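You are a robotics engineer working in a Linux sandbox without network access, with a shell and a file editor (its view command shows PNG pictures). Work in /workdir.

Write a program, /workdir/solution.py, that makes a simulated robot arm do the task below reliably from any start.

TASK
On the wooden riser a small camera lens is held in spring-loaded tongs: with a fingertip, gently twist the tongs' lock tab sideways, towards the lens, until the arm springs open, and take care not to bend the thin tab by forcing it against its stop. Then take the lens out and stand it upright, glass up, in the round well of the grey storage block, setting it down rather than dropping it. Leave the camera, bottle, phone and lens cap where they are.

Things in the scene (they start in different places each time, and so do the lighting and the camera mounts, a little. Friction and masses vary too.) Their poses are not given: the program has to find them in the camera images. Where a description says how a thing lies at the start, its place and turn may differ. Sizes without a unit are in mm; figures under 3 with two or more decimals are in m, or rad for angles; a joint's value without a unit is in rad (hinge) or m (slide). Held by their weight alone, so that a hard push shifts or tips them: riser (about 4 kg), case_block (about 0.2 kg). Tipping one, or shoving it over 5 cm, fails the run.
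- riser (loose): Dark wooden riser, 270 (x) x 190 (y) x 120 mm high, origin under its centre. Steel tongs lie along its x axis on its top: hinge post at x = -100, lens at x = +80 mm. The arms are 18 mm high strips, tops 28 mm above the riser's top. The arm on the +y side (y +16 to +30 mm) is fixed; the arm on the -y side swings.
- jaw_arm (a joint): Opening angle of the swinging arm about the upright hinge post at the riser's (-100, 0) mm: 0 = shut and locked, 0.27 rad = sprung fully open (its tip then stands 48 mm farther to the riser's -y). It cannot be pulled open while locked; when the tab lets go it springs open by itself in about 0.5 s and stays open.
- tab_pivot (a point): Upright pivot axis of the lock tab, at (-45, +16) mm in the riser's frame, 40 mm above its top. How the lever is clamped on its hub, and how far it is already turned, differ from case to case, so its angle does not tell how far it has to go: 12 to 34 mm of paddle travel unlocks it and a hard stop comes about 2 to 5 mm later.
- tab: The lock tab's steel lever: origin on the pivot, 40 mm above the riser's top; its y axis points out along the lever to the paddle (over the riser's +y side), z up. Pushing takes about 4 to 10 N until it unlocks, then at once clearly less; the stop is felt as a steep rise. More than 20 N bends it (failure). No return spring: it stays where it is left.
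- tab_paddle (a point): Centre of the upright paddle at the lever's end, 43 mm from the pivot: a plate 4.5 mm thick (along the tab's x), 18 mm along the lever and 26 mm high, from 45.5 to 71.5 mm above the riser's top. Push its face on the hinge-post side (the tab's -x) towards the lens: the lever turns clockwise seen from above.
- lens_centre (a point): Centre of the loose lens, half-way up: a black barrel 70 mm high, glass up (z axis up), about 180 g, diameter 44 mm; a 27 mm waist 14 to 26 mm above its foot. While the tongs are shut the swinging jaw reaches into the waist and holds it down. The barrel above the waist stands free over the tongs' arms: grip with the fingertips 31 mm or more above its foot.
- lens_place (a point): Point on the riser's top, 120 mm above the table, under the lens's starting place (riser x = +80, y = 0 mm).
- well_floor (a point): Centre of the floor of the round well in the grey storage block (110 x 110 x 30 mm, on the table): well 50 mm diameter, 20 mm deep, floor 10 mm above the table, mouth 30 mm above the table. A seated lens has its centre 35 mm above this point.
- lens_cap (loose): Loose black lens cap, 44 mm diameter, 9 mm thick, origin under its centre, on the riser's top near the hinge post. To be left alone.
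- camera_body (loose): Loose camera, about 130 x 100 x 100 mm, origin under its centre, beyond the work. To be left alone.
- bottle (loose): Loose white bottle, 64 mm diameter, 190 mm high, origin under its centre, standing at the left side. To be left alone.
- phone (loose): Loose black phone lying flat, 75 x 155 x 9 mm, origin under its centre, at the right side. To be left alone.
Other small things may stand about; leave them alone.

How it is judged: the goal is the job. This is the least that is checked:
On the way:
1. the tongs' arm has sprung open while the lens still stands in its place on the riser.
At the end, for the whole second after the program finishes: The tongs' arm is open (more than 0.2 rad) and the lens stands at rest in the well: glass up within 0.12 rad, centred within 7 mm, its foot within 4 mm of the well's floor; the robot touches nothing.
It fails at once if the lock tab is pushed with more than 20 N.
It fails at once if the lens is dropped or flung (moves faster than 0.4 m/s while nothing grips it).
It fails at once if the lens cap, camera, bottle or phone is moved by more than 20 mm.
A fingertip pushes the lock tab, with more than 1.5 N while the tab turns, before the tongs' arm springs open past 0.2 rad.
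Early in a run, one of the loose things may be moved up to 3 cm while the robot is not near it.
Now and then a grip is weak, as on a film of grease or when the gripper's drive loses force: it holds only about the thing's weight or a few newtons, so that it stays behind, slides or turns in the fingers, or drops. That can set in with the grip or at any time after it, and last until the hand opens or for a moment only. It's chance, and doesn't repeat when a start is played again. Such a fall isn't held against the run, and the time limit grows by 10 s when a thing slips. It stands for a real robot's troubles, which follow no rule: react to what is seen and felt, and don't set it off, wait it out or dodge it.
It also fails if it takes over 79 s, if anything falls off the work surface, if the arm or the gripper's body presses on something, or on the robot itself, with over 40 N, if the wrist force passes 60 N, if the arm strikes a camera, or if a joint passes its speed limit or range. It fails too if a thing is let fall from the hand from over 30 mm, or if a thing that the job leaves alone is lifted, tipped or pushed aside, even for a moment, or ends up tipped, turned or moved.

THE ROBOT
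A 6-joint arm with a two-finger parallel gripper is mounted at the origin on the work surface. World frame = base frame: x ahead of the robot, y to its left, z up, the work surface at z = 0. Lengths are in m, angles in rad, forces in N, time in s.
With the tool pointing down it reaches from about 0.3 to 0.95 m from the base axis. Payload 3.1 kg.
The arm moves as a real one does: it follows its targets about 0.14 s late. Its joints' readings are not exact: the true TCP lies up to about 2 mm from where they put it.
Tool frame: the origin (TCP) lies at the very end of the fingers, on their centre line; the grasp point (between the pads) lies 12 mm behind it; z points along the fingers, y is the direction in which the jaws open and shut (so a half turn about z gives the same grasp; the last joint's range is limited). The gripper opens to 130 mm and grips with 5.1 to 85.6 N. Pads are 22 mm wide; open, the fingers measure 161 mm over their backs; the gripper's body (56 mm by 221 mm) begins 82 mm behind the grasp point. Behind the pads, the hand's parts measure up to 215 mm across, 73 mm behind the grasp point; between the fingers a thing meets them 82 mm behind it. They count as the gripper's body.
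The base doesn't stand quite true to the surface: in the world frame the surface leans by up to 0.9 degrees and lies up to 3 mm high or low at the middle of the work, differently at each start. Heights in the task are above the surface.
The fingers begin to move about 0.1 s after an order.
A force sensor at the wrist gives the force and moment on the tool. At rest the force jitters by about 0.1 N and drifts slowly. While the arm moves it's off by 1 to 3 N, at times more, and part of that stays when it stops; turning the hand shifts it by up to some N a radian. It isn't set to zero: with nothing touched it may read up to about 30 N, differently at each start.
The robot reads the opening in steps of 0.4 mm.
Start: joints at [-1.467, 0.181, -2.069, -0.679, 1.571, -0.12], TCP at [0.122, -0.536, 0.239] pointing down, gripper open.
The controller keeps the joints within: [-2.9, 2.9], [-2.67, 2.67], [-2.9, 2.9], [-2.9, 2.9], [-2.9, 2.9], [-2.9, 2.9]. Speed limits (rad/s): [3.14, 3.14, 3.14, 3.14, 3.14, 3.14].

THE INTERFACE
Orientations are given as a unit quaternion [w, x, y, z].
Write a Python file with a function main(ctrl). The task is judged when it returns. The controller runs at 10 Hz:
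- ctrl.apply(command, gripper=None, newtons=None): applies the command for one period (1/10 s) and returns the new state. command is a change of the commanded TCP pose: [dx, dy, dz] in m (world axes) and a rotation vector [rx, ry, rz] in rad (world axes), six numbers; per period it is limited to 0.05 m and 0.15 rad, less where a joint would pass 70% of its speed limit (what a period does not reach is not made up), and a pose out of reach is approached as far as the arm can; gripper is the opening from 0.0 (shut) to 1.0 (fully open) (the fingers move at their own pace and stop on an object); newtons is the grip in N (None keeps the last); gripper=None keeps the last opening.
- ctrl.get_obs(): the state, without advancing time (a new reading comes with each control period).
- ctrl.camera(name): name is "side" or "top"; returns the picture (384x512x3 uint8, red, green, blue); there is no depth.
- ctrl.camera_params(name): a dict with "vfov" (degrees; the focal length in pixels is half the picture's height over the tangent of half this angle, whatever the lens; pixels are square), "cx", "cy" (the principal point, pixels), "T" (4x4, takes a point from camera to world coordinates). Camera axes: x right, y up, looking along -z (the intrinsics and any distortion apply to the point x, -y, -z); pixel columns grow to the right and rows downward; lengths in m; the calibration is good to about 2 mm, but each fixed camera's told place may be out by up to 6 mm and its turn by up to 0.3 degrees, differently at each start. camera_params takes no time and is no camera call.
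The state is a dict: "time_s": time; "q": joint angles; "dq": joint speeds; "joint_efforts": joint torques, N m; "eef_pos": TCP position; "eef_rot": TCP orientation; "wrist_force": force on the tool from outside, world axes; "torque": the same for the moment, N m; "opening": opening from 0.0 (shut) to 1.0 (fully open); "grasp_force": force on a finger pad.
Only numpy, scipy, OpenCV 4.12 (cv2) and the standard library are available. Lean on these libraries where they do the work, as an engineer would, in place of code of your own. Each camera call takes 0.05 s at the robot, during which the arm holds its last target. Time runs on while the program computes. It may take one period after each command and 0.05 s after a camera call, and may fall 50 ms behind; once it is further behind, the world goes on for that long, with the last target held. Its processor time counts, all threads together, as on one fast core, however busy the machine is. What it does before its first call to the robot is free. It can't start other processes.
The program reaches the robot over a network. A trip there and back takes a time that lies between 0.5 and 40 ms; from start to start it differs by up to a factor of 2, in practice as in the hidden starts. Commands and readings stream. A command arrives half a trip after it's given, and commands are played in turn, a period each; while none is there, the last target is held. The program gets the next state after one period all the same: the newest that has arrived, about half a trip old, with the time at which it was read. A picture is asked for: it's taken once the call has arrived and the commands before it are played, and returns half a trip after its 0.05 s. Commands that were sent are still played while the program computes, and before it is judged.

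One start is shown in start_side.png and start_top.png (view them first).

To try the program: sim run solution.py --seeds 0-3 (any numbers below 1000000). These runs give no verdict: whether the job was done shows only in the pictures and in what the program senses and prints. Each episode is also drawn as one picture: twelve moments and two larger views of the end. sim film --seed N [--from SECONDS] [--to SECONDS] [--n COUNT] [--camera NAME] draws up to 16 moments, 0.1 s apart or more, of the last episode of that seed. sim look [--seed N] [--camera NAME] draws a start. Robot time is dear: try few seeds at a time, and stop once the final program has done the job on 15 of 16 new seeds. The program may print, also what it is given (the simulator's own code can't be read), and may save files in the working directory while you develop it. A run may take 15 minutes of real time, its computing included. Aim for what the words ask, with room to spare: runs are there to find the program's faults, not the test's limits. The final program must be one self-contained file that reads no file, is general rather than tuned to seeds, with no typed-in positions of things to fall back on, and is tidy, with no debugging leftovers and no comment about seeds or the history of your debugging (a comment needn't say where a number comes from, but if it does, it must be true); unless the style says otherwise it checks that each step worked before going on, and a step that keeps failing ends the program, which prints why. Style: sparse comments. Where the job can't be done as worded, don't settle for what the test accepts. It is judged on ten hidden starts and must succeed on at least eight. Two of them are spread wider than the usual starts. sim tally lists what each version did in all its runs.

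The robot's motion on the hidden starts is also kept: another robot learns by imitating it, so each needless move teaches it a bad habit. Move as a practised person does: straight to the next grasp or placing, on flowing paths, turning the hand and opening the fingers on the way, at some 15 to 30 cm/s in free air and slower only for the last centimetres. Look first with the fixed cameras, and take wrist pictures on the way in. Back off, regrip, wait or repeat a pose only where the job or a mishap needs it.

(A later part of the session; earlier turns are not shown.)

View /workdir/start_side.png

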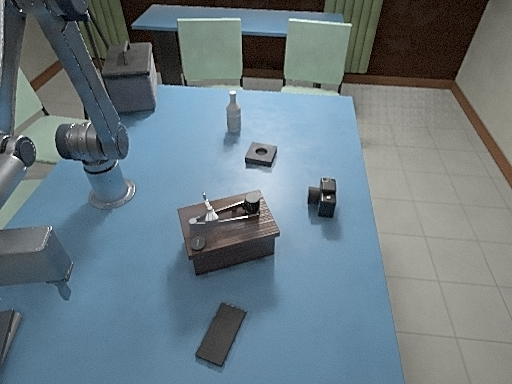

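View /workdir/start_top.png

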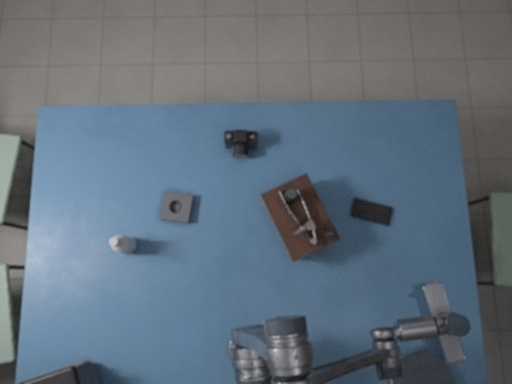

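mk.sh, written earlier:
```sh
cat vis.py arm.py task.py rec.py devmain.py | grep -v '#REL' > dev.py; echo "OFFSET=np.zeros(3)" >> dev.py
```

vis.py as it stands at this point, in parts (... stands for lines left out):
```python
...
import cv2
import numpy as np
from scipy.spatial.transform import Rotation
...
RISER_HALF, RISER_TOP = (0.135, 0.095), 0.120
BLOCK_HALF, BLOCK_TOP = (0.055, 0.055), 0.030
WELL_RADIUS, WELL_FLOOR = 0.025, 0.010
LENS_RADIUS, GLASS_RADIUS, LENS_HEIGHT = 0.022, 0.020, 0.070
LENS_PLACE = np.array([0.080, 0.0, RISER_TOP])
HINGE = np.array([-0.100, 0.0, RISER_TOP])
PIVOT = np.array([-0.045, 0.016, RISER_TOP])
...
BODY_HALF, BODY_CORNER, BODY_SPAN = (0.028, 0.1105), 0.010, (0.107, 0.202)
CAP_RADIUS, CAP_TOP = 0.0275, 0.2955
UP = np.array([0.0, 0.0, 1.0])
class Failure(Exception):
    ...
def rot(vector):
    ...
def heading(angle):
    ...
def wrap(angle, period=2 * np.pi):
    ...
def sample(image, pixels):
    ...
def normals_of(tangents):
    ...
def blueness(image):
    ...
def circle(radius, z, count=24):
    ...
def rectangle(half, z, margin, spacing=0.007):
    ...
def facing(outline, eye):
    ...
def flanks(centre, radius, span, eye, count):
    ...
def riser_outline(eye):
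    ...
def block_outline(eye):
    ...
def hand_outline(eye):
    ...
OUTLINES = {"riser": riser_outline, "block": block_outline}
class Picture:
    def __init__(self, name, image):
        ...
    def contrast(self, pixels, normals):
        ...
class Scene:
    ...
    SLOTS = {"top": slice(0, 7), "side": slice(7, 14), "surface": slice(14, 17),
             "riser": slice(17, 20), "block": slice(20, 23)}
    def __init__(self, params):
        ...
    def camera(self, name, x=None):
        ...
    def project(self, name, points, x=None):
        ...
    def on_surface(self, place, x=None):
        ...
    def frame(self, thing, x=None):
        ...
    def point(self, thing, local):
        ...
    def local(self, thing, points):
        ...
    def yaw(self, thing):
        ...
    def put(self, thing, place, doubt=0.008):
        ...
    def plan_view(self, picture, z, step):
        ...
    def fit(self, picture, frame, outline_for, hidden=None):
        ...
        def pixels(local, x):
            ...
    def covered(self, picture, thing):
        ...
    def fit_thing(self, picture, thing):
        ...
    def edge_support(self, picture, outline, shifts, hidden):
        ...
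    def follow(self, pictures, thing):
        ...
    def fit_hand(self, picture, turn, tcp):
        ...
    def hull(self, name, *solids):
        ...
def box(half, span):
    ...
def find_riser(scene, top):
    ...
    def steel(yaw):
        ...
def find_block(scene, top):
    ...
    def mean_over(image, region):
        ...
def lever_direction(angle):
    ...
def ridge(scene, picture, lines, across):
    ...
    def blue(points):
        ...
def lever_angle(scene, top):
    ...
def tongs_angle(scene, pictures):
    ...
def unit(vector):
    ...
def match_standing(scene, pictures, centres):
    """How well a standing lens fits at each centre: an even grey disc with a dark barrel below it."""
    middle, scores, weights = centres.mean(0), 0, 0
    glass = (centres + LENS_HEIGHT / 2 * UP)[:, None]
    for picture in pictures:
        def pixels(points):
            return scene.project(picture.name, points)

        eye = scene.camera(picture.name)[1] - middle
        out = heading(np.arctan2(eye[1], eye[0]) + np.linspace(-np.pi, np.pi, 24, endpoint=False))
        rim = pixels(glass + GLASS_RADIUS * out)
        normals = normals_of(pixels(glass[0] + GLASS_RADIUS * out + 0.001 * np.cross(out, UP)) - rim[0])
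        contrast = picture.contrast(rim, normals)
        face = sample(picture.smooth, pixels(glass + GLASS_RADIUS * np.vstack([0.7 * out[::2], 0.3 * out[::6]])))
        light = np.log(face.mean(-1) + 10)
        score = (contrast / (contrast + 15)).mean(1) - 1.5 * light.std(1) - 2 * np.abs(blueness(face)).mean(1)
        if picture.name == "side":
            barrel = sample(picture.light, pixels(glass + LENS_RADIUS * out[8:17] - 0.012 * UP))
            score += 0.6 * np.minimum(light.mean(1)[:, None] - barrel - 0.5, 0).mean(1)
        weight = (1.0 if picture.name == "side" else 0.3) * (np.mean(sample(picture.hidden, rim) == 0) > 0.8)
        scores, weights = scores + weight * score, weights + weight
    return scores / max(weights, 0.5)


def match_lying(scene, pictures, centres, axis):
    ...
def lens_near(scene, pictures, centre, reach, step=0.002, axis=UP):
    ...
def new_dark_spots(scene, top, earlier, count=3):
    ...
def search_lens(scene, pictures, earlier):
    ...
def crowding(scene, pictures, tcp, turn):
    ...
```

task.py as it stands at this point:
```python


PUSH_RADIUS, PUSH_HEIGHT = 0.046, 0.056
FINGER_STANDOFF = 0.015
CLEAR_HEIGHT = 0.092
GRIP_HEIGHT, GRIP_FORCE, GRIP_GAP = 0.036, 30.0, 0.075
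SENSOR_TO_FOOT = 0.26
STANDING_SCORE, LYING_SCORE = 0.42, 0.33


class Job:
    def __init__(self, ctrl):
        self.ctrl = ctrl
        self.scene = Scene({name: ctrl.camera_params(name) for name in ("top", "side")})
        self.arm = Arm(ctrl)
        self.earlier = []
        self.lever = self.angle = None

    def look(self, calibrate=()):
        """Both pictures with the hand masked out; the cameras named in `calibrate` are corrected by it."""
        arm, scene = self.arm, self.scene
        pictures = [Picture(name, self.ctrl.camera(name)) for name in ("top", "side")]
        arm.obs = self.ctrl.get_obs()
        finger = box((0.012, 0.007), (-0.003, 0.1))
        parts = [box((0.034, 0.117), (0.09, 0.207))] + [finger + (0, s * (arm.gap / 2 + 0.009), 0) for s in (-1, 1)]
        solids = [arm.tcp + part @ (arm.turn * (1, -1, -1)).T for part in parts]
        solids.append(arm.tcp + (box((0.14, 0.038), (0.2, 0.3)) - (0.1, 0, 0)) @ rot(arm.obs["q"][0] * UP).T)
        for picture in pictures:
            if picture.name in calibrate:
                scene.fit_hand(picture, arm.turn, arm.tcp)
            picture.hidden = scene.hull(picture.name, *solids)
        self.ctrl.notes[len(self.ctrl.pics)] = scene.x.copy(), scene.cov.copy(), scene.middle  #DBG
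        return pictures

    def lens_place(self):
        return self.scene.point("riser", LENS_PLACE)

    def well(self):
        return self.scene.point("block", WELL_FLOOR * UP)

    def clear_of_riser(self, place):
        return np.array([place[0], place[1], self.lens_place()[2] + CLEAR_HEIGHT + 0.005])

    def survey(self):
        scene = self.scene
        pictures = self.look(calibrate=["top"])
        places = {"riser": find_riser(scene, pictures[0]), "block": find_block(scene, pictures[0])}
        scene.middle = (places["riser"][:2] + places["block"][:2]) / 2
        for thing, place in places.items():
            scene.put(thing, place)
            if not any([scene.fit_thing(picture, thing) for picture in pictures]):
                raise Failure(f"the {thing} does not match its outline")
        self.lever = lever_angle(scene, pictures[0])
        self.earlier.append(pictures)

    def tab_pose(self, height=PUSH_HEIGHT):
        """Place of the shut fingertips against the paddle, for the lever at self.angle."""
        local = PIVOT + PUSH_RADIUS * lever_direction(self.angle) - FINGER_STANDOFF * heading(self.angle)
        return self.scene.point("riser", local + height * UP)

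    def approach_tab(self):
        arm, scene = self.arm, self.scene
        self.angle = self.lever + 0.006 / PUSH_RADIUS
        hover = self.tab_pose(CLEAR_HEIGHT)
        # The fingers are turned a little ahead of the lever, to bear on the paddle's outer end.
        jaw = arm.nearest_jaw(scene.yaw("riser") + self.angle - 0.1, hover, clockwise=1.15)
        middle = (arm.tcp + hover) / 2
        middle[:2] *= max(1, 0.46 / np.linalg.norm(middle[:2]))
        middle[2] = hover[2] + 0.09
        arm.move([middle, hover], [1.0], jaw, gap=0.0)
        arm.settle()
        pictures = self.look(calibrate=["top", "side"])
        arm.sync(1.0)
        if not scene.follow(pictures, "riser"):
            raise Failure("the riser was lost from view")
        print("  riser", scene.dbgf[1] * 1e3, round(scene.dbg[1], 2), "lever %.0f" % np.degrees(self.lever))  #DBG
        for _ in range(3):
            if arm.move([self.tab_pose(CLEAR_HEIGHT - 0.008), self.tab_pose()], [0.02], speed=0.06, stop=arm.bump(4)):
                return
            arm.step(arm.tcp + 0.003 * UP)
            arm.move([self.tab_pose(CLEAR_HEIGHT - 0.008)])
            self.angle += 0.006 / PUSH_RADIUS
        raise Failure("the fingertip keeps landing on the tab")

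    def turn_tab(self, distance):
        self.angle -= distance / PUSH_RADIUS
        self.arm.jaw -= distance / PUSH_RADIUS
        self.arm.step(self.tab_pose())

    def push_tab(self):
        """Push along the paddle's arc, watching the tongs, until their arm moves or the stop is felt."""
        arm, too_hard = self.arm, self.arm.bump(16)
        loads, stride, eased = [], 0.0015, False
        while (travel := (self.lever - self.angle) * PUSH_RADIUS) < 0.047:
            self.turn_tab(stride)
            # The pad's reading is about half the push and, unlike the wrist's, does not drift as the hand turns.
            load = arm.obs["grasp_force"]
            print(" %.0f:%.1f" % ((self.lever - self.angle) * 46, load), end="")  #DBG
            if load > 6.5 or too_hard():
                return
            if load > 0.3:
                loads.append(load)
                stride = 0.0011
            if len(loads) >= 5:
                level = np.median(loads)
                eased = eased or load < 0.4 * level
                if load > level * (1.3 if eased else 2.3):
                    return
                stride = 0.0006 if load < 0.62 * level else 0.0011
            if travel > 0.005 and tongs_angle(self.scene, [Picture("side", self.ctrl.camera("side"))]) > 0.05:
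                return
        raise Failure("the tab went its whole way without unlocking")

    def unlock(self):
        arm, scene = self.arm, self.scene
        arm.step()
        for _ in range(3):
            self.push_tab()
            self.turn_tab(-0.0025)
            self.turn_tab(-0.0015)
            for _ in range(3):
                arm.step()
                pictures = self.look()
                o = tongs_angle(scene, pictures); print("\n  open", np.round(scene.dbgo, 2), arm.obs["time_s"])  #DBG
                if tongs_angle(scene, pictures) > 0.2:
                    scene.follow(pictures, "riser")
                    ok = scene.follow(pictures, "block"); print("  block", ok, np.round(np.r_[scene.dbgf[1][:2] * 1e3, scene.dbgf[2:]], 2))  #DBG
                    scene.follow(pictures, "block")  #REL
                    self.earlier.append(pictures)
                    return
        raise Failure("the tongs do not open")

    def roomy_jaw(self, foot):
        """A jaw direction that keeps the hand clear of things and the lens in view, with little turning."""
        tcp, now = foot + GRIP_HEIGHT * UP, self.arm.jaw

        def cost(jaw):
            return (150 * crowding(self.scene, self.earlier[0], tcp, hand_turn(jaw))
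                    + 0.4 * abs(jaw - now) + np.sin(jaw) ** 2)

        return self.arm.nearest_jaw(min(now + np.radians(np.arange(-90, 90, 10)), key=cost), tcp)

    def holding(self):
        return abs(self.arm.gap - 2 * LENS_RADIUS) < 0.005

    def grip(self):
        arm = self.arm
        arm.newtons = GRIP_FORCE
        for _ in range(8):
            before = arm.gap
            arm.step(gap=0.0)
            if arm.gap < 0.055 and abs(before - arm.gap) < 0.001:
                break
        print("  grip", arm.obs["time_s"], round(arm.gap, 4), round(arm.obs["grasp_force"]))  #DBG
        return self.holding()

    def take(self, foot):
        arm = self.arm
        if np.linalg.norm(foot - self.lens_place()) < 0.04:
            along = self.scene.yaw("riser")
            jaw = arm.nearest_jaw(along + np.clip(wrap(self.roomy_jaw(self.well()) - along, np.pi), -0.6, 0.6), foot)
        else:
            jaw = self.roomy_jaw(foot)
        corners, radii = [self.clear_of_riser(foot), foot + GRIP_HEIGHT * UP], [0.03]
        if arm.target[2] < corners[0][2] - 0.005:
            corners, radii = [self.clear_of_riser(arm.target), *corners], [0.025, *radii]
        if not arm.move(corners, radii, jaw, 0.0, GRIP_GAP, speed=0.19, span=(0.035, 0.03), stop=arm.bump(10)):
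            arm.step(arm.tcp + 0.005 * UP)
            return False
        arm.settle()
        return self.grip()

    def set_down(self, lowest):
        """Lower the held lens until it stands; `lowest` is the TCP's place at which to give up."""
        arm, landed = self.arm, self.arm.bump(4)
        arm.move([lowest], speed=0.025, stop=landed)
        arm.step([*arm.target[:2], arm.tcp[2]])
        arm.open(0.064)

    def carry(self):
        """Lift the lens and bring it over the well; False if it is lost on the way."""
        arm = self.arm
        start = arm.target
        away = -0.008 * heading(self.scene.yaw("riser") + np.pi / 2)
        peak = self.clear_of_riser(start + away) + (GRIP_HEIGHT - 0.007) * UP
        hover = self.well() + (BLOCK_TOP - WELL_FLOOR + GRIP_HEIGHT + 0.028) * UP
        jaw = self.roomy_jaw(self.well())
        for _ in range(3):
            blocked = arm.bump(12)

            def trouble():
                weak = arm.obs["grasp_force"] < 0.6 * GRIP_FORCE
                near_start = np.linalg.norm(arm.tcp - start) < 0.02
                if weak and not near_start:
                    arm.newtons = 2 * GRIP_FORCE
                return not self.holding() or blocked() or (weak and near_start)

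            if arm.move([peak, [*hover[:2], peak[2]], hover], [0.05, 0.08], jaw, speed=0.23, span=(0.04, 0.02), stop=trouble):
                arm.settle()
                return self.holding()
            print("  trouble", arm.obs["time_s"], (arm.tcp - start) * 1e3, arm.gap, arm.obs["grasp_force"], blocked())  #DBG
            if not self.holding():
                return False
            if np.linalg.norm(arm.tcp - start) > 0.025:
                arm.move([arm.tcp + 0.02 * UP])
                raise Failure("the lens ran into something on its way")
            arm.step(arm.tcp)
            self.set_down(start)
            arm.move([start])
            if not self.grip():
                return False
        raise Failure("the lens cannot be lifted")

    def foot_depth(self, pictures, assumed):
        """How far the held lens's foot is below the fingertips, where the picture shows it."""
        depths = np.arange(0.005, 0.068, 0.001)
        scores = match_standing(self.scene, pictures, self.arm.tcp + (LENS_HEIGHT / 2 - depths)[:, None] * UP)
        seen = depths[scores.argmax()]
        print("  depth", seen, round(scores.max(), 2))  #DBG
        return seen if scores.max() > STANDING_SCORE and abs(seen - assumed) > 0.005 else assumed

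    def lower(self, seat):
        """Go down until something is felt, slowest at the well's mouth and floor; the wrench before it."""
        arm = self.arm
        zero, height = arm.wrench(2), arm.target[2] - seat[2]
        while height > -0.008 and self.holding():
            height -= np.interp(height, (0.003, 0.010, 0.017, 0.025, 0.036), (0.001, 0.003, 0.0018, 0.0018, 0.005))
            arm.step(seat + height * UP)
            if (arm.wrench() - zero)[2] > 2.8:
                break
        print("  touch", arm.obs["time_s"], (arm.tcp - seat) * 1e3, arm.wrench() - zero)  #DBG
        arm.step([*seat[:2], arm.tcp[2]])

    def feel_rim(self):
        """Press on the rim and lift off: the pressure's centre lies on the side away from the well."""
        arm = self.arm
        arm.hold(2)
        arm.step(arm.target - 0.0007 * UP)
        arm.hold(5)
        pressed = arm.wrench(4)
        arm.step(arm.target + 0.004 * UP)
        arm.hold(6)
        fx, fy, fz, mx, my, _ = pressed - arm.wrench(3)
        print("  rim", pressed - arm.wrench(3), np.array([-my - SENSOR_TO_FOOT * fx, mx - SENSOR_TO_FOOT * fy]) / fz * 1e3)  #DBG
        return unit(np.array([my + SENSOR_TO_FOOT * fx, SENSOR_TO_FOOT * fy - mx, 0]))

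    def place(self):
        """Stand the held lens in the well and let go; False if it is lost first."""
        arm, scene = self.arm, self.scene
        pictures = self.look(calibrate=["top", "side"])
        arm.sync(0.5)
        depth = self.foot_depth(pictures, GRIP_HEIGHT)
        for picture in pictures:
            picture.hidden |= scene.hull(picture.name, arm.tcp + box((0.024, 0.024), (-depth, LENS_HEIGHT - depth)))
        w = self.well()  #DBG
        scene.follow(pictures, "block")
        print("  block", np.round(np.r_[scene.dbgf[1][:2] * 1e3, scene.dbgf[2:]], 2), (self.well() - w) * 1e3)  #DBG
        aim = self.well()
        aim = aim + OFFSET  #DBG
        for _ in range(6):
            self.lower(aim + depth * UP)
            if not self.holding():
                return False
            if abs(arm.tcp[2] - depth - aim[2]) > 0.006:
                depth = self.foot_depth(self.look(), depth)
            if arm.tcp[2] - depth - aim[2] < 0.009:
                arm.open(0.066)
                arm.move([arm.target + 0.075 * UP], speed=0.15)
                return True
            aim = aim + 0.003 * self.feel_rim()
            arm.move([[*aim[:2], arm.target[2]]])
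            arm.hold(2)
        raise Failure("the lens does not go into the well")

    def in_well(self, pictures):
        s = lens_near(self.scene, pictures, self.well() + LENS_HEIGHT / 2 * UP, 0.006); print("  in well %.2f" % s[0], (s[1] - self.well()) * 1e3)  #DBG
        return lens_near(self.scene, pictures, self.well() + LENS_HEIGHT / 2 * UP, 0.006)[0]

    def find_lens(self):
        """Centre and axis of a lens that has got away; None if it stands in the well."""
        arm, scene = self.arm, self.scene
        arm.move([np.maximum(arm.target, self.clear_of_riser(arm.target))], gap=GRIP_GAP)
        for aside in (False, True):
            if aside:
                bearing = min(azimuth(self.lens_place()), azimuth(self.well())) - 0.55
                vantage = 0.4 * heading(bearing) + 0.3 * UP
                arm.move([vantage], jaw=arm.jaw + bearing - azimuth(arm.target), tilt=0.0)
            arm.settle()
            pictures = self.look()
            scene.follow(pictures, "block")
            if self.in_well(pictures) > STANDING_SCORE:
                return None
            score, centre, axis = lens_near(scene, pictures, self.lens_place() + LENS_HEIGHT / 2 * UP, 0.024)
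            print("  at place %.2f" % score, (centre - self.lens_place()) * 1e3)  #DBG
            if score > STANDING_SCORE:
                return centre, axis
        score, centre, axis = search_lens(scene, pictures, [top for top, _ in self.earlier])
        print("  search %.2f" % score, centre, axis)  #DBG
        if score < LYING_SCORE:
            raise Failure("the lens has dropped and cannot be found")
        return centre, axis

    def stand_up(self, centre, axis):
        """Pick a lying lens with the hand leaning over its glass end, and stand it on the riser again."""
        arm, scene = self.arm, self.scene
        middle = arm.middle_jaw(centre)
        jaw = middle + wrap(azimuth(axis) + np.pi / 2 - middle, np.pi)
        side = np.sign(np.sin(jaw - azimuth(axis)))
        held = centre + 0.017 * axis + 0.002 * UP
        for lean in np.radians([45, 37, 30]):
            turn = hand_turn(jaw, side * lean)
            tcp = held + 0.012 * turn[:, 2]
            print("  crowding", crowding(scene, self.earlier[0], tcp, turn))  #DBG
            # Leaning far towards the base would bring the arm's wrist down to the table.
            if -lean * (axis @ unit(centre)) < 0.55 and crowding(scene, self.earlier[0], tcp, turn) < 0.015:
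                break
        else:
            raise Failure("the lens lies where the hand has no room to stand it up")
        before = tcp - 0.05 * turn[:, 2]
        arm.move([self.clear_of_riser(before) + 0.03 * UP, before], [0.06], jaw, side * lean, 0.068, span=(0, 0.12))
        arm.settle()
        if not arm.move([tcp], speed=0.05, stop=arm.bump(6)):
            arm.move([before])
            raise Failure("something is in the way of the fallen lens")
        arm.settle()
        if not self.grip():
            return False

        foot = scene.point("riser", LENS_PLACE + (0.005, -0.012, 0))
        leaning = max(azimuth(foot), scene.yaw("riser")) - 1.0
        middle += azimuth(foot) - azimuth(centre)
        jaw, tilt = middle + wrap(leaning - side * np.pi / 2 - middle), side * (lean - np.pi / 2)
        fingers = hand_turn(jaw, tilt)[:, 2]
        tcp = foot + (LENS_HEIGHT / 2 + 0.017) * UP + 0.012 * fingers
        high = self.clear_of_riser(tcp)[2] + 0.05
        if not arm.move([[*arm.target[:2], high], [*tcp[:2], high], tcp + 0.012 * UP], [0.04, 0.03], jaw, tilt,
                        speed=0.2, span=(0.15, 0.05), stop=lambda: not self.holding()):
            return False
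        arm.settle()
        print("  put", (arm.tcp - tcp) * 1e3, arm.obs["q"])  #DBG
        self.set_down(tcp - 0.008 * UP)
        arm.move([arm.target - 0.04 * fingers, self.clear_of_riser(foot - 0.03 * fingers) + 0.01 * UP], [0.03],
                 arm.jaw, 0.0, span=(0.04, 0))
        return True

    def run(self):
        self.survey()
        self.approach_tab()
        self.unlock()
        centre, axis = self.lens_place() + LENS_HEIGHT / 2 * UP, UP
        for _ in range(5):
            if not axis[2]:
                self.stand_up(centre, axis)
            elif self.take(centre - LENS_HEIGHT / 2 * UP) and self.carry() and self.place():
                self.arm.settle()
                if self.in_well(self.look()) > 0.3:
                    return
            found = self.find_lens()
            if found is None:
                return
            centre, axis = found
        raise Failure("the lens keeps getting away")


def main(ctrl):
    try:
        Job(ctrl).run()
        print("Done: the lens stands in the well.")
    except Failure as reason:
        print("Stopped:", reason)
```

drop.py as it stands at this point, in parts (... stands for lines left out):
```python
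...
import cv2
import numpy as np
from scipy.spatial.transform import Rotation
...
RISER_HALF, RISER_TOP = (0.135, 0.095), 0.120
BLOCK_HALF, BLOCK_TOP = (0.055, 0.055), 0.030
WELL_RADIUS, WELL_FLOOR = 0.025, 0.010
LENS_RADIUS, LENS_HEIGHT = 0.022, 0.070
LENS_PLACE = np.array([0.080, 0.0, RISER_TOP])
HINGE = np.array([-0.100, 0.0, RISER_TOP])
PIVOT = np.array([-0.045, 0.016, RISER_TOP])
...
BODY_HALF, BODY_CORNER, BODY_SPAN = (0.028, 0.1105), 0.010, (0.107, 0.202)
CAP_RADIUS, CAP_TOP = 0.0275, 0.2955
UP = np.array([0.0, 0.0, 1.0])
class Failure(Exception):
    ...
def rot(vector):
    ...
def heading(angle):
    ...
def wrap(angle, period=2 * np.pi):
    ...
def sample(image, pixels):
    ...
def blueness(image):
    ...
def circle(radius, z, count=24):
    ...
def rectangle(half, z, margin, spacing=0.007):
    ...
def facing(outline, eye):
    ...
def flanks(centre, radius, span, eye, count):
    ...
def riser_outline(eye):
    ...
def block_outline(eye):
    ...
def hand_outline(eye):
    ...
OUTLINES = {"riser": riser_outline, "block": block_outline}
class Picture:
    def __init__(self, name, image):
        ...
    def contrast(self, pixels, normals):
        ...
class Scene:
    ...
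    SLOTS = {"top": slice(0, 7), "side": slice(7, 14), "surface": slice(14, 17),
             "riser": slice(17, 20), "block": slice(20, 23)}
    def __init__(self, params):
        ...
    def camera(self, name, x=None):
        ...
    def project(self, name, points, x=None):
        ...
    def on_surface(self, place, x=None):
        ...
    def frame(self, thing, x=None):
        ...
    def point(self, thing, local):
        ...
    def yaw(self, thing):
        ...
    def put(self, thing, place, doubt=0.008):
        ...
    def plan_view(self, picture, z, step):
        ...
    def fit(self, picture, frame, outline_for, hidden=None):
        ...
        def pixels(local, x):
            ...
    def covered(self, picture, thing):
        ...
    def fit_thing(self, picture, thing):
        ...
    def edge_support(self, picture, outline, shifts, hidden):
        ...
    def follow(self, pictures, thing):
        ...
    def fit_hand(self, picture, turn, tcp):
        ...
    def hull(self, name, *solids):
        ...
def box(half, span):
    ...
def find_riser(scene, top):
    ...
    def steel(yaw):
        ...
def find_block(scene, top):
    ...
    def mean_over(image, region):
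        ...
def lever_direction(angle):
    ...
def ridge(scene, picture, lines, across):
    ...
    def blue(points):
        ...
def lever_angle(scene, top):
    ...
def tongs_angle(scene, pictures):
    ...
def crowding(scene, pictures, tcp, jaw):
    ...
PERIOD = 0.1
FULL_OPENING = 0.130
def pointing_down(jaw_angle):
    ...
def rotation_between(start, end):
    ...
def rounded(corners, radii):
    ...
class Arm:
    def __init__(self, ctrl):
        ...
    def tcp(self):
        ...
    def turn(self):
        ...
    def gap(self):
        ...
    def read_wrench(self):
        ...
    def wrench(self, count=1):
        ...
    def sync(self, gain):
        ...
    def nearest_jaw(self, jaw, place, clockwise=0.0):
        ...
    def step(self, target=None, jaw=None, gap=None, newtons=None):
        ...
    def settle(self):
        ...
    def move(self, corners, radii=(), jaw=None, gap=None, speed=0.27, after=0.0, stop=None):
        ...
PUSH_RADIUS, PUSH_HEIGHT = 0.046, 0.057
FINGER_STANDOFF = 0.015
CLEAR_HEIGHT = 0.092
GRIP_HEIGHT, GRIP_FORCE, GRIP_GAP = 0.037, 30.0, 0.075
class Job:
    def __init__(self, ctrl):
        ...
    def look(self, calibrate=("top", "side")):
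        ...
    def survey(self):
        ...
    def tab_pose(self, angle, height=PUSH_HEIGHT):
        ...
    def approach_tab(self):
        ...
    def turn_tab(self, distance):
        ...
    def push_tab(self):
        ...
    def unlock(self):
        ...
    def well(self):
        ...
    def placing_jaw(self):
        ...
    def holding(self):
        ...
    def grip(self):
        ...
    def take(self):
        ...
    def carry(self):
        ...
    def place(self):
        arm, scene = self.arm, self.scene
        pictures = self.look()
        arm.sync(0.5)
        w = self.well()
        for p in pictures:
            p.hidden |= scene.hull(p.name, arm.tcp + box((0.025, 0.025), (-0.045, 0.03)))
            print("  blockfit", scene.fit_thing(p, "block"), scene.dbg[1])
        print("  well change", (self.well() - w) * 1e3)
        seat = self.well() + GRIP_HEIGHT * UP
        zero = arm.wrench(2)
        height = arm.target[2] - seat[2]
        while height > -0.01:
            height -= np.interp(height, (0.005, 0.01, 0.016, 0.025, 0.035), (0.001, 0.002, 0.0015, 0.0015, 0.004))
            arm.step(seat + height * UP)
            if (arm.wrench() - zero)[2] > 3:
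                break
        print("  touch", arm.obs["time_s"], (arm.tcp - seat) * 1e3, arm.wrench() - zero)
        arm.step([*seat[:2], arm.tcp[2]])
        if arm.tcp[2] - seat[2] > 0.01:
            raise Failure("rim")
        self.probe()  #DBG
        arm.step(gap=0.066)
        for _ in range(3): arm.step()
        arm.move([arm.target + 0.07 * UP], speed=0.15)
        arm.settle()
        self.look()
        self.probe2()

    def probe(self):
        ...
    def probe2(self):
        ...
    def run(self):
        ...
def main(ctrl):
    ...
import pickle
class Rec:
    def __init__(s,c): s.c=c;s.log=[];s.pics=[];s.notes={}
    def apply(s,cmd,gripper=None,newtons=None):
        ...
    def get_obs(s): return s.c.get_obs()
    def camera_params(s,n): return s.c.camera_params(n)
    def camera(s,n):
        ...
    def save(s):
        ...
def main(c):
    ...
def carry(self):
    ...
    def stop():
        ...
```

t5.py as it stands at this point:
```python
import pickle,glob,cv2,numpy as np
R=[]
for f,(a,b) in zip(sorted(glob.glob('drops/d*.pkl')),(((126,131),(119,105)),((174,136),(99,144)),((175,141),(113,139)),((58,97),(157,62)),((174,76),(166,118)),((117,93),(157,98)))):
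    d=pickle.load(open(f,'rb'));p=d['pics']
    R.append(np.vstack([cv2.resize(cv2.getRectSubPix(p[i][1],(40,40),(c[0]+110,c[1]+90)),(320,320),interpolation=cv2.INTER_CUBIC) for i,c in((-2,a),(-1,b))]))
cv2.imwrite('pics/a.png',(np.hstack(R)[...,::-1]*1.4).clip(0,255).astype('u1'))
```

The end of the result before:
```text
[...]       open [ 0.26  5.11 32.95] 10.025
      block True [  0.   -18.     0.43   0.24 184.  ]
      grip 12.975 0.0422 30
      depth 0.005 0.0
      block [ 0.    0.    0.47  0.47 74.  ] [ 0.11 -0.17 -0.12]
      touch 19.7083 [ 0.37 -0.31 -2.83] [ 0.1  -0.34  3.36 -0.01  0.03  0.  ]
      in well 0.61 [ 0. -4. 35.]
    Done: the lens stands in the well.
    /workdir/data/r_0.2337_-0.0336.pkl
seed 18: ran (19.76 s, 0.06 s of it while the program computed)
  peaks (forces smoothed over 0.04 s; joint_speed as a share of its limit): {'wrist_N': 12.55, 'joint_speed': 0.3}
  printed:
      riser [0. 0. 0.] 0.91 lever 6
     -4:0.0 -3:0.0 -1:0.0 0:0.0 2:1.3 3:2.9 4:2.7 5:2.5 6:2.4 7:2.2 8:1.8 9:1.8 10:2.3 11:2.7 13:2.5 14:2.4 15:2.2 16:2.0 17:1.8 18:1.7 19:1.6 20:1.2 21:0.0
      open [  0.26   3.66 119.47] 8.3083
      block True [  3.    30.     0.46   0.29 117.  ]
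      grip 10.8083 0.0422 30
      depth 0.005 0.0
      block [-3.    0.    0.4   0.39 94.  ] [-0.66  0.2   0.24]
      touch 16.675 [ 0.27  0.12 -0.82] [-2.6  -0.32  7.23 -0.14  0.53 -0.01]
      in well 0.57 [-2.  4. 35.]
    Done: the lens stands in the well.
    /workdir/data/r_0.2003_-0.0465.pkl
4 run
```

```bash
cd /workdir; python3 - <<'E'
s=open('vis.py').read()
s=s.replace('''        score = (contrast / (contrast + 15)).mean(1) - 1.5''','''        visible = sample(picture.hidden, rim) == 0
        score = (visible * contrast / (contrast + 15)).sum(1) / np.maximum(visible.sum(1), 12)
        score += - 1.5''').replace("score += - 1.5 * light.std(1) - 2 *","score -= 1.5 * light.std(1) + 2 *")
s=s.replace("(np.mean(sample(picture.hidden, rim) == 0) > 0.8)","(visible.mean() > 0.4)")
open('vis.py','w').write(s)
s=open('task.py').read()
s=s.replace("while height > -0.008","while height > -0.01")
open('task.py','w').write(s)
import pickle,numpy as np
for f,a,b in(('0.2179_-0.0333',20,29),('0.2571_-0.0436',22,31),('0.1861_-0.0553',19,27),('0.2425_-0.0142',19,27)):
    d=pickle.load(open(f'data/r_{f}.pkl','rb'))
    L=[o for c,g,o in d['log'] if a<o['time_s']<b and o['grasp_force']>20];F=np.array([o['wrist_force'] for o in L]);T=np.array([o['torque'] for o in L])
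    X=np.r_[T[:,0]-T[:,0].mean(),-(T[:,1]-T[:,1].mean())];Y=np.r_[F[:,1]-F[:,1].mean(),F[:,0]-F[:,0].mean()]
    print(X@X/(X@Y),X.std())
E
cat > rimmain.py <<'E'
_survey=Job.survey
def survey(self):
    global OFFSET
    _survey(self)
    k=int(abs(self.scene.params['top']['T'][0][3])*1e5)
    OFFSET=.0055*heading(k%628/100);print('OFFSET',OFFSET*1e3)
    self.slid=.014*(k%2);print('slid',self.slid)
_take=Job.take
Job.take=lambda self,foot:_take(self,foot+self.slid*UP)
Job.survey=survey
E
sh mk.sh; cat dev.py rimmain.py > rim.py; sim run rim.py --seeds 19-22 | grep -v -e drawn -e ':0.0'
```

```text
0.18521827259336535 0.05978330365246995
0.2453877256385473 0.05831355291925478
0.18950796126666505 0.03056603833159942
0.24081837290981303 0.07004764956698738
seed 19: ran (23.49 s, 0.16 s of it while the program computed)
  peaks (forces smoothed over 0.04 s; joint_speed as a share of its limit): {'wrist_N': 9.75, 'joint_speed': 0.43}
  printed:
    OFFSET [5.11 2.04 0.  ]
    slid 0.0
      riser [0. 0. 0.] 0.95 lever 12
      open [ 0.26  6.29 57.74] 9.4
      block True [ 18.    15.     0.48   0.18 161.  ]
      grip 11.975 0.0422 30
      depth 0.033 0.6
      block [  0.     0.     0.45   0.45 100.  ] [ 0.1  -0.13  0.17]
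      touch 16.9083 [ 1.37  0.38 20.74] [-2.33 -1.16  8.45 -0.17  0.41  0.  ]
      depth 0.034 0.63
      rim [ 1.07  0.52  7.35  0.18 -0.45 -0.01] [23.19  6.44]
      touch 20.45 [ 0.57 -0.39  1.14] [-0.86 -0.5   4.72 -0.18  0.26 -0.02]
      in well 0.53 [ 4.  6. 35.]
    Done: the lens stands in the well.
    /workdir/data/r_0.2202_-0.0458.pkl
seed 20: ran (18.92 s, 0.05 s of it while the program computed)
  peaks (forces smoothed over 0.04 s; joint_speed as a share of its limit): {'wrist_N': 10.32, 'joint_speed': 0.28}
  printed:
    OFFSET [-0.07 -5.5   0.  ]
    slid 0.0
      riser [0. 0. 0.] 0.89 lever 10
      open [  0.24  -2.99 153.64] 7.4917
      block True [  0.   -24.     0.4    0.12  92.  ]
      grip 9.9917 0.0422 30
      depth 0.034 0.61
      block [ 0.    0.    0.51  0.51 94.  ] [-0.24 -0.14 -0.03]
      touch 15.85 [ 0.24  0.34 -0.19] [-1.19 -0.31  5.25 -0.03  0.32  0.  ]
      in well 0.55 [-2. -2. 35.]
    Done: the lens stands in the well.
    /workdir/data/r_0.2182_0.0083.pkl
seed 21: ran (24.75 s, 0.12 s of it while the program computed)
  peaks (forces smoothed over 0.04 s; joint_speed as a share of its limit): {'wrist_N': 11.47, 'joint_speed': 0.52}
  printed:
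    OFFSET [ 2.67 -4.81  0.  ]
    slid 0.0
      riser [0. 0. 0.] 0.88 lever 23
      open [ 0.26  0.17 90.63] 11.175
      block True [ 15.   -24.     0.48   0.14 184.  ]
      grip 13.7333 0.0422 30
      depth 0.005 0.0
      block [ 0.    0.    0.48  0.48 83.  ] [-0.05 -0.19  0.02]
      touch 18.0 [-0.19 -0.09 19.42] [-0.59  0.81  3.75  0.13  0.24  0.  ]
      depth 0.005 0.0
      rim [ 0.48 -1.16  4.81 -0.36 -0.17  0.01] [  8.98 -11.87]
      touch 21.6667 [ 0.36  0.25 -0.1 ] [-2.32  1.5   8.97  0.29  0.58 -0.02]
      in well 0.58 [ 4. -2. 35.]
    Done: the lens stands in the well.
    /workdir/data/r_0.2564_0.0030.pkl
seed 22: ran (21.24 s, 0.12 s of it while the program computed)
  peaks (forces smoothed over 0.04 s; joint_speed as a share of its limit): {'wrist_N': 17.01, 'joint_speed': 0.32}
  printed:
    OFFSET [-5.28  1.53  0.  ]
    slid 0.0
      riser [0. 0. 0.] 0.92 lever 1
      open [ 0.26  0.31 50.94] 8.0333
      block True [ 15.    -9.     0.45   0.23 151.  ]
      grip 10.4833 0.0422 30
      depth 0.032 0.59
      block [ 0.    0.    0.39  0.39 71.  ] [0.06 0.03 0.06]
      touch 14.6333 [ 0.57  0.11 21.68] [-2.07 -0.64  9.36 -0.03  0.72 -0.02]
      depth 0.034 0.53
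      rim [ 1.85 -0.18  7.43  0.05 -0.44 -0.03] [-5.55 13.15]
      touch 18.1833 [0.72 0.19 2.24] [-4.26 -0.45 13.63 -0.06  1.01  0.  ]
      in well 0.55 [-4.  6. 35.]
    Done: the lens stands in the well.
    /workdir/data/r_0.2164_-0.0298.pkl
4 run
```

```bash
cd /workdir; sed -i 's/(0.003, 0.010, 0.017, 0.025, 0.036), (0.001, 0.003,/(0.005, 0.012, 0.017, 0.025, 0.036), (0.0011, 0.003,/' task.py
cat > dropmain.py <<'E'
_carry=Job.carry
def carry(self):
    arm, scene = self.arm, self.scene
    if hasattr(self,'dropped'): return _carry(self)
    self.dropped=1
    peak = arm.target -0.008 * heading(scene.yaw("riser") + np.pi / 2)+ 0.09 * UP
    hover = self.well() + (BLOCK_TOP - WELL_FLOOR + GRIP_HEIGHT + 0.028) * UP
    k=[0];K=[4,11,14,17,15][int(abs(scene.params['top']['T'][0][3])*1e4)%5];print('K',K)
    def stop():
        k[0]+=1;return k[0]>=K
    arm.move([peak, [*hover[:2], peak[2]], hover], [0.05, 0.08], self.roomy_jaw(self.well()), speed=0.23, span=(0.04,.02),stop=stop)
    arm.step(gap=.05);arm.hold(3)
    return False
Job.carry=carry
E
sh mk.sh; cat dev.py dropmain.py > drop.py; sim run drop.py --seeds 9-12 | grep -v -e ':0.0'; python3 - <<'E'
import pickle,cv2,numpy as np
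d=pickle.load(open('data/r_0.2564_0.0030.pkl','rb'));p=d['pics']
cv2.imwrite('pics/a.png',cv2.resize(np.hstack([p[-6][1],p[-5][1]]),None,fx=1.8,fy=1.8)[...,::-1])
E
```

View /workdir/pics/a.png

```text
seed 9: ran (15.67 s, 0.14 s of it while the program computed)
  peaks (forces smoothed over 0.04 s; joint_speed as a share of its limit): {'wrist_N': 5.82, 'joint_speed': 0.26}
  printed:
      riser [0. 0. 0.] 0.82 lever 6
      open [  0.25   4.27 143.79] 6.55
      block True [ 18.     9.     0.52   0.31 184.  ]
      grip 9.1 0.0422 30
    K 15
      in well 0.04 [-6. -4. 35.]
      at place 0.08 [24. 16. 35.]
      in well 0.26 [ 2. -6. 35.]
      at place 0.05 [24. 16. 35.]
       spot [0.65 0.06 0.03] 0.1714565136875862
      search 0.44 [0.67 0.08 0.05] [-0.17 -0.98 -0.  ]
      crowding 0.14122448979591837
      crowding 0.13306122448979593
      crowding 0.11510204081632654
    Stopped: the lens lies where the hand has no room to stand it up
    /workdir/data/r_0.2294_-0.0162.pkl
seed 10: ran (19.82 s, 0.33 s of it while the program computed)
  peaks (forces smoothed over 0.04 s; joint_speed as a share of its limit): {'wrist_N': 6.76, 'joint_speed': 0.52}
  printed:
      riser [0. 0. 0.] 0.92 lever 12
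      open [  0.27   0.09 104.76] 10.7083
      block True [  6.   -21.     0.35   0.17 184.  ]
      grip 13.7833 0.0422 30
    K 11
      in well 0.12 [ 0.  6. 35.]
      at place 0.08 [-4.  4. 35.]
      in well 0.10 [ 2.  6. 35.]
      at place 0.15 [-2. 12. 35.]
       spot [ 0.54 -0.01  0.12] 0.11824216101414117
       spot [ 0.57 -0.11  0.  ] -0.09377591197307292
       spot [0.49 0.02 0.12] -0.022020260492960624
      search 0.50 [ 0.57 -0.1   0.02] [0.39 0.92 0.  ]
      crowding 0.34775510204081633
      crowding 0.2677551020408163
      crowding 0.21959183673469387
    Stopped: the lens lies where the hand has no room to stand it up
    /workdir/data/r_0.2561_-0.0446.pkl
seed 11: ran (45.6 s, 0.18 s of it while the program computed)
  peaks (forces smoothed over 0.04 s; joint_speed as a share of its limit): {'wrist_N': 21.66, 'joint_speed': 0.5}
  printed:
      riser [0. 0. 0.] 0.91 lever 8
      open [  0.25   0.33 126.78] 8.9917
      block True [ -9.    24.     0.37   0.17 184.  ]
      grip 11.4917 0.0422 30
    K 11
      in well 0.22 [ 4.  6. 35.]
      at place 0.32 [-8.  4. 35.]
      in well 0.20 [ 2.  4. 35.]
      at place 0.32 [-10.   2.  35.]
       spot [ 0.41 -0.11 -0.  ] -0.05368989400374582
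       spot [ 0.52 -0.01  0.12] 0.16435761023790404
       spot [ 0.36 -0.22  0.03] 0.13404133380987704
      search 0.45 [ 0.41 -0.11  0.02] [-0.66 -0.75 -0.  ]
      crowding 0.010612244897959184
      grip 20.8417 0.0426 30
      put [-0.05  1.13 12.23] [-0.21  0.46 -1.71  0.05  2.04  0.53]
      in well 0.20 [ 4.  6. 35.]
      at place 0.60 [ 0. -2. 35.]
      grip 34.4083 0.0422 30
      depth 0.005 0.0
      block [ 0.    0.    0.45  0.45 79.  ] [-0.   -0.01  0.05]
      touch 38.7667 [-0.37  0.1  17.47] [-1.53  1.19  5.76  0.19  0.25 -0.01]
      depth 0.005 0.0
      rim [ 0.64 -1.41  7.24 -0.54 -0.18  0.  ] [  1.75 -23.6 ]
      touch 42.525 [ 0.13  0.58 -2.17] [-1.28  1.59  8.43  0.31  0.41 -0.01]
      in well 0.52 [ 0.  2. 35.]
    Done: the lens stands in the well.
    /workdir/data/r_0.1982_-0.0244.pkl
seed 12: ran (44.94 s, 0.11 s of it while the program computed)
  peaks (forces smoothed over 0.04 s; joint_speed as a share of its limit): {'wrist_N': 18.71, 'joint_speed': 0.39}
  printed:
      riser [0. 0. 0.] 0.78 lever 19
      open [  0.25   4.99 126.34] 8.3333
      block True [-15.     9.     0.5    0.32 184.  ]
      grip 10.8333 0.0422 30
    K 15
      in well 0.11 [-2. -4. 35.]
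      at place -0.03 [24. 16. 35.]
      in well -0.02 [-6. -6. 35.]
      at place -0.01 [22. 18. 35.]
       spot [0.67 0.2  0.  ] -0.03697217179414552
       spot [ 0.49 -0.35  0.12] -0.24252491807326296
      search 0.58 [0.67 0.21 0.02] [-0.33 -0.95 -0.  ]
      crowding 0.0
      grip 23.7583 0.0426 30
      put [ 0.17 -0.13 12.4 ] [-0.79  0.68 -1.27  0.34  1.92  0.37]
      in well -0.01 [-6. -6. 35.]
      at place 0.61 [ 2. -6. 35.]
      grip 35.2167 0.0422 30
      depth 0.029 0.44
      block [ 0.    0.    0.47  0.47 95.  ] [-0.07 -0.06  0.1 ]
      touch 41.875 [0.51 0.44 2.66] [-2.66 -0.98  8.06 -0.21  0.58 -0.01]
      in well 0.54 [ 2.  2. 35.]
    Done: the lens stands in the well.
    /workdir/data/r_0.2039_-0.0058.pkl
seed 9 drawn, picture: /workdir/pics/film_45_9.png
seed 10 drawn, picture: /workdir/pics/film_45_10.png
seed 11 drawn, picture: /workdir/pics/film_45_11.png
seed 12 drawn, picture: /workdir/pics/film_45_12.png
4 run
```

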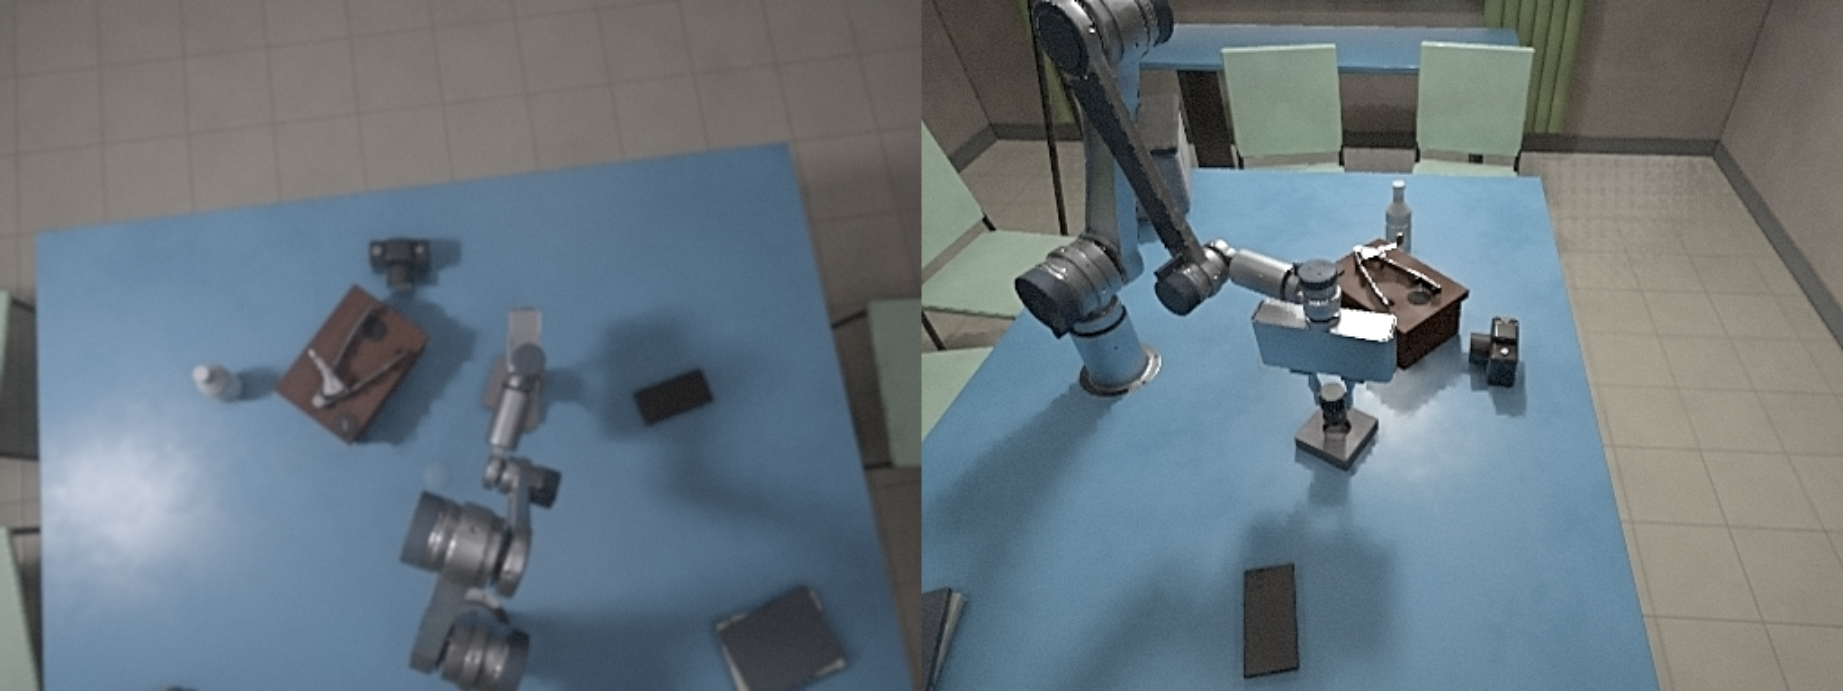

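View /workdir/pics/film_45_11.png

View /workdir/pics/film_45_9.png

```bash
cd /workdir; python3 - <<'E'
import pickle,numpy as np
np.set_printoptions(precision=1,suppress=True,linewidth=200)
for f in('0.1982_-0.0244','0.2039_-0.0058'):
  d=pickle.load(open(f'data/r_{f}.pkl','rb'));L=[o for c,g,o in d['log']]
  for a,b in zip(L,L[1:]):
    if np.linalg.norm(a['wrist_force']-b['wrist_force'])>4:print(b['time_s'],b['eef_pos']*1e3,b['wrist_force']-a['wrist_force'],b['opening'])
  q=np.array([o['q'] for o in L]);print(q.min(0),q.max(0))
E
```

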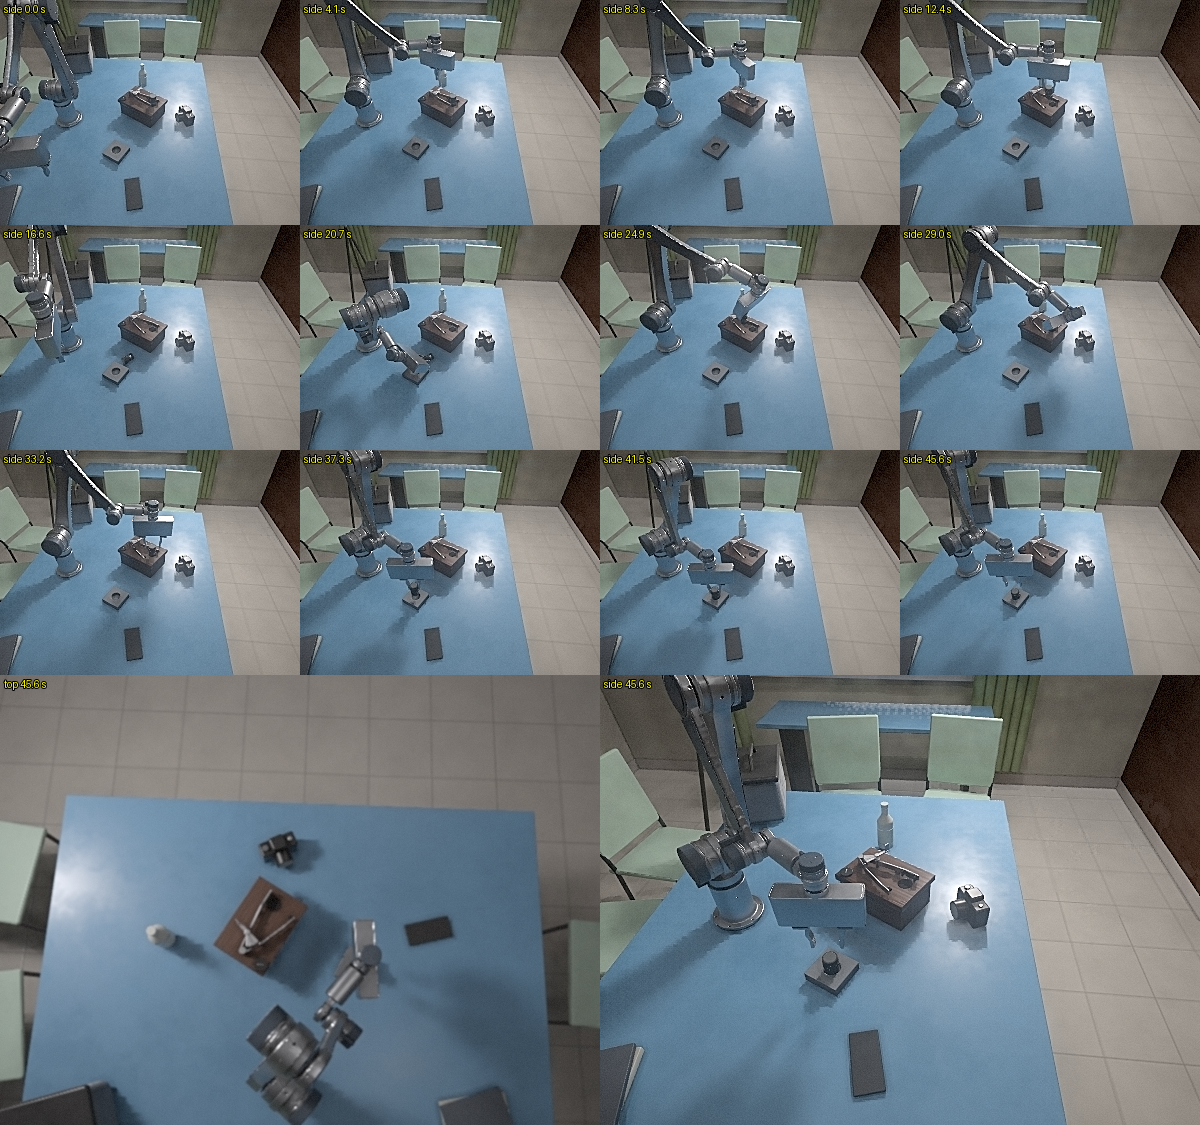

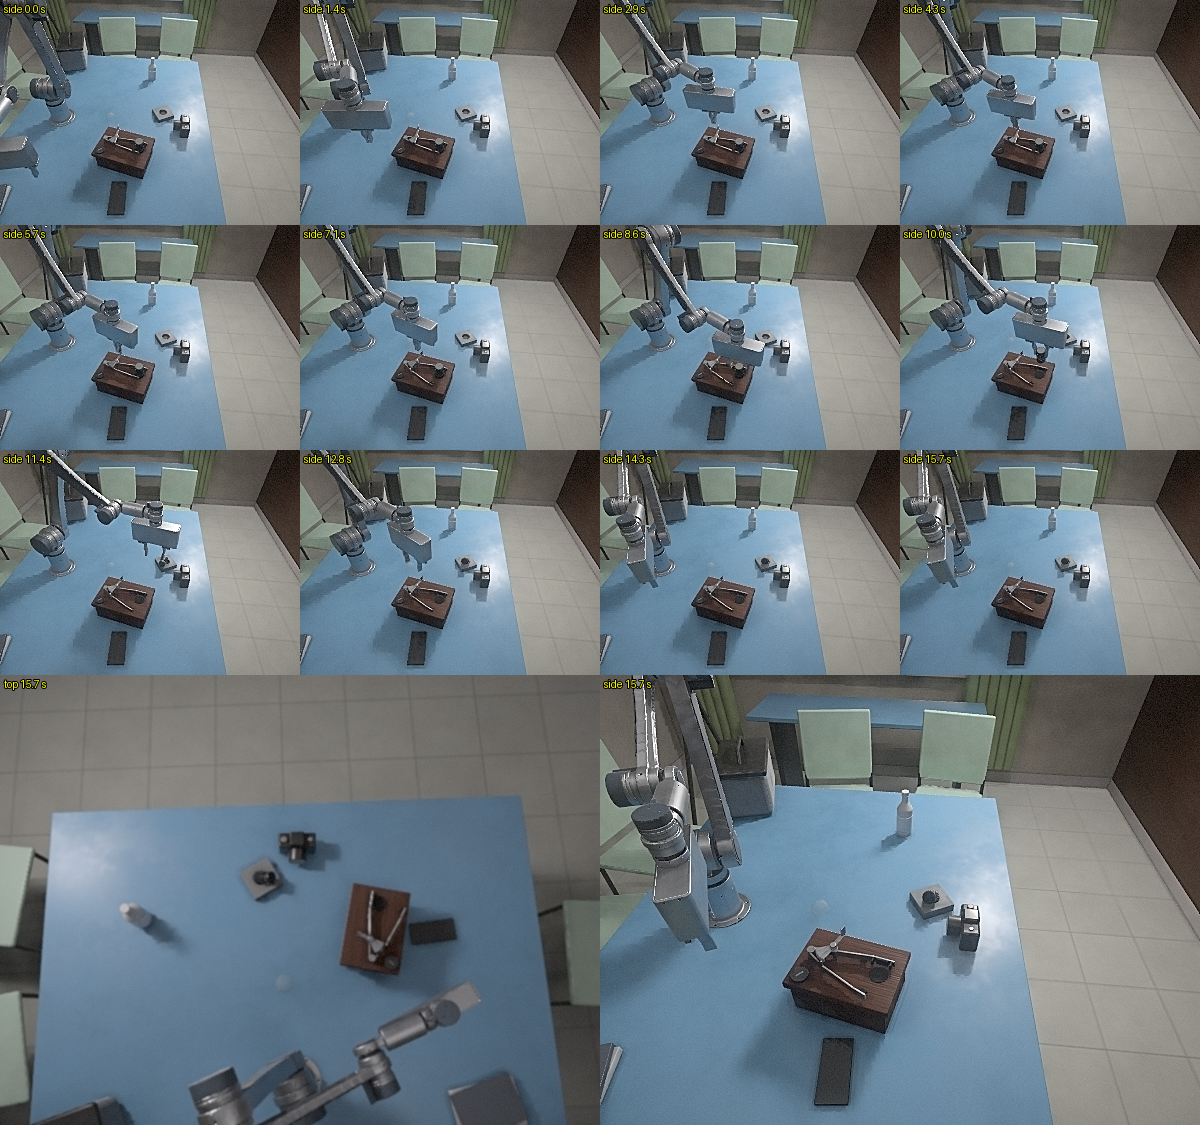

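```text
8.4417 [470.8 185.9 172.3] [-0.6 -5.3  1.6] 0.0028225187912256484
15.45 [ 217.5 -317.6  293.5] [-2.4 -3.3  0.1] 0.5757938334100322
27.5417 [541.8  62.4 160.5] [-4.1 -1.8 16.4] 0.3274121797821752
27.6417 [543.2  63.4 160.3] [-1.2 -1.6  6.1] 0.3274121797821752
27.7417 [543.2  63.4 160.4] [ 1.7  0.6 -3.7] 0.3274121797821752
27.8417 [541.1  62.4 159.2] [  2.4   3.6 -18. ] 0.40644270593649334
38.7667 [ 363.7 -212.    64. ] [-1.5  1.7  5.3] 0.32458966099094955
38.8667 [ 364.8 -212.4   63.4] [-1.7  0.7  9.5] 0.32458966099094955
39.125 [ 364.2 -212.1   63.7] [ 4.6 -3.2 -8.5] 0.32458966099094955
40.025 [ 363.  -210.6   63.9] [-0.1  1.  -7.3] 0.32458966099094955
42.525 [ 364.  -208.6   44.3] [-1.7  1.2  8. ] 0.32458966099094955
42.625 [ 364.5 -209.1   44.2] [-1.2  1.2  7. ] 0.32458966099094955
42.725 [ 364.5 -209.1   44.3] [ 0.6 -0.7 -4.7] 0.32458966099094955
42.825 [ 363.8 -208.5   43.6] [ 1.8 -2.1 -9. ] 0.40362018714526765
[-1.5 -0.3 -2.8 -2.   1.6 -1.9] [ 0.3  1.  -1.6  0.2  2.3  1.5]
4.4167 [ 405.  -225.1  175.4] [-3.7 -0.7  1.5] 0.0028225187912256484
9.0333 [ 439.7 -230.2  213.4] [2.3 3.3 0.5] 0.30765454824359567
30.1583 [ 537.8 -327.   165.4] [-3.1  0.9 11.3] 0.3274121797821752
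30.2583 [ 538.1 -327.2  165.3] [-2.6  1.3  8.4] 0.3274121797821752
30.4583 [ 538.  -327.   164.3] [  6.2  -2.9 -18.3] 0.41773278110139594
41.875 [593.2 282.   43.3] [-1.6 -0.3  5.5] 0.32458966099094955
42.175 [593.2 281.8  42.6] [ 2.6  0.8 -9.3] 0.41773278110139594
[-1.5 -0.3 -2.6 -1.8  1.4 -1.3] [ 0.3  1.  -1.2  0.5  2.3  1.6]
```

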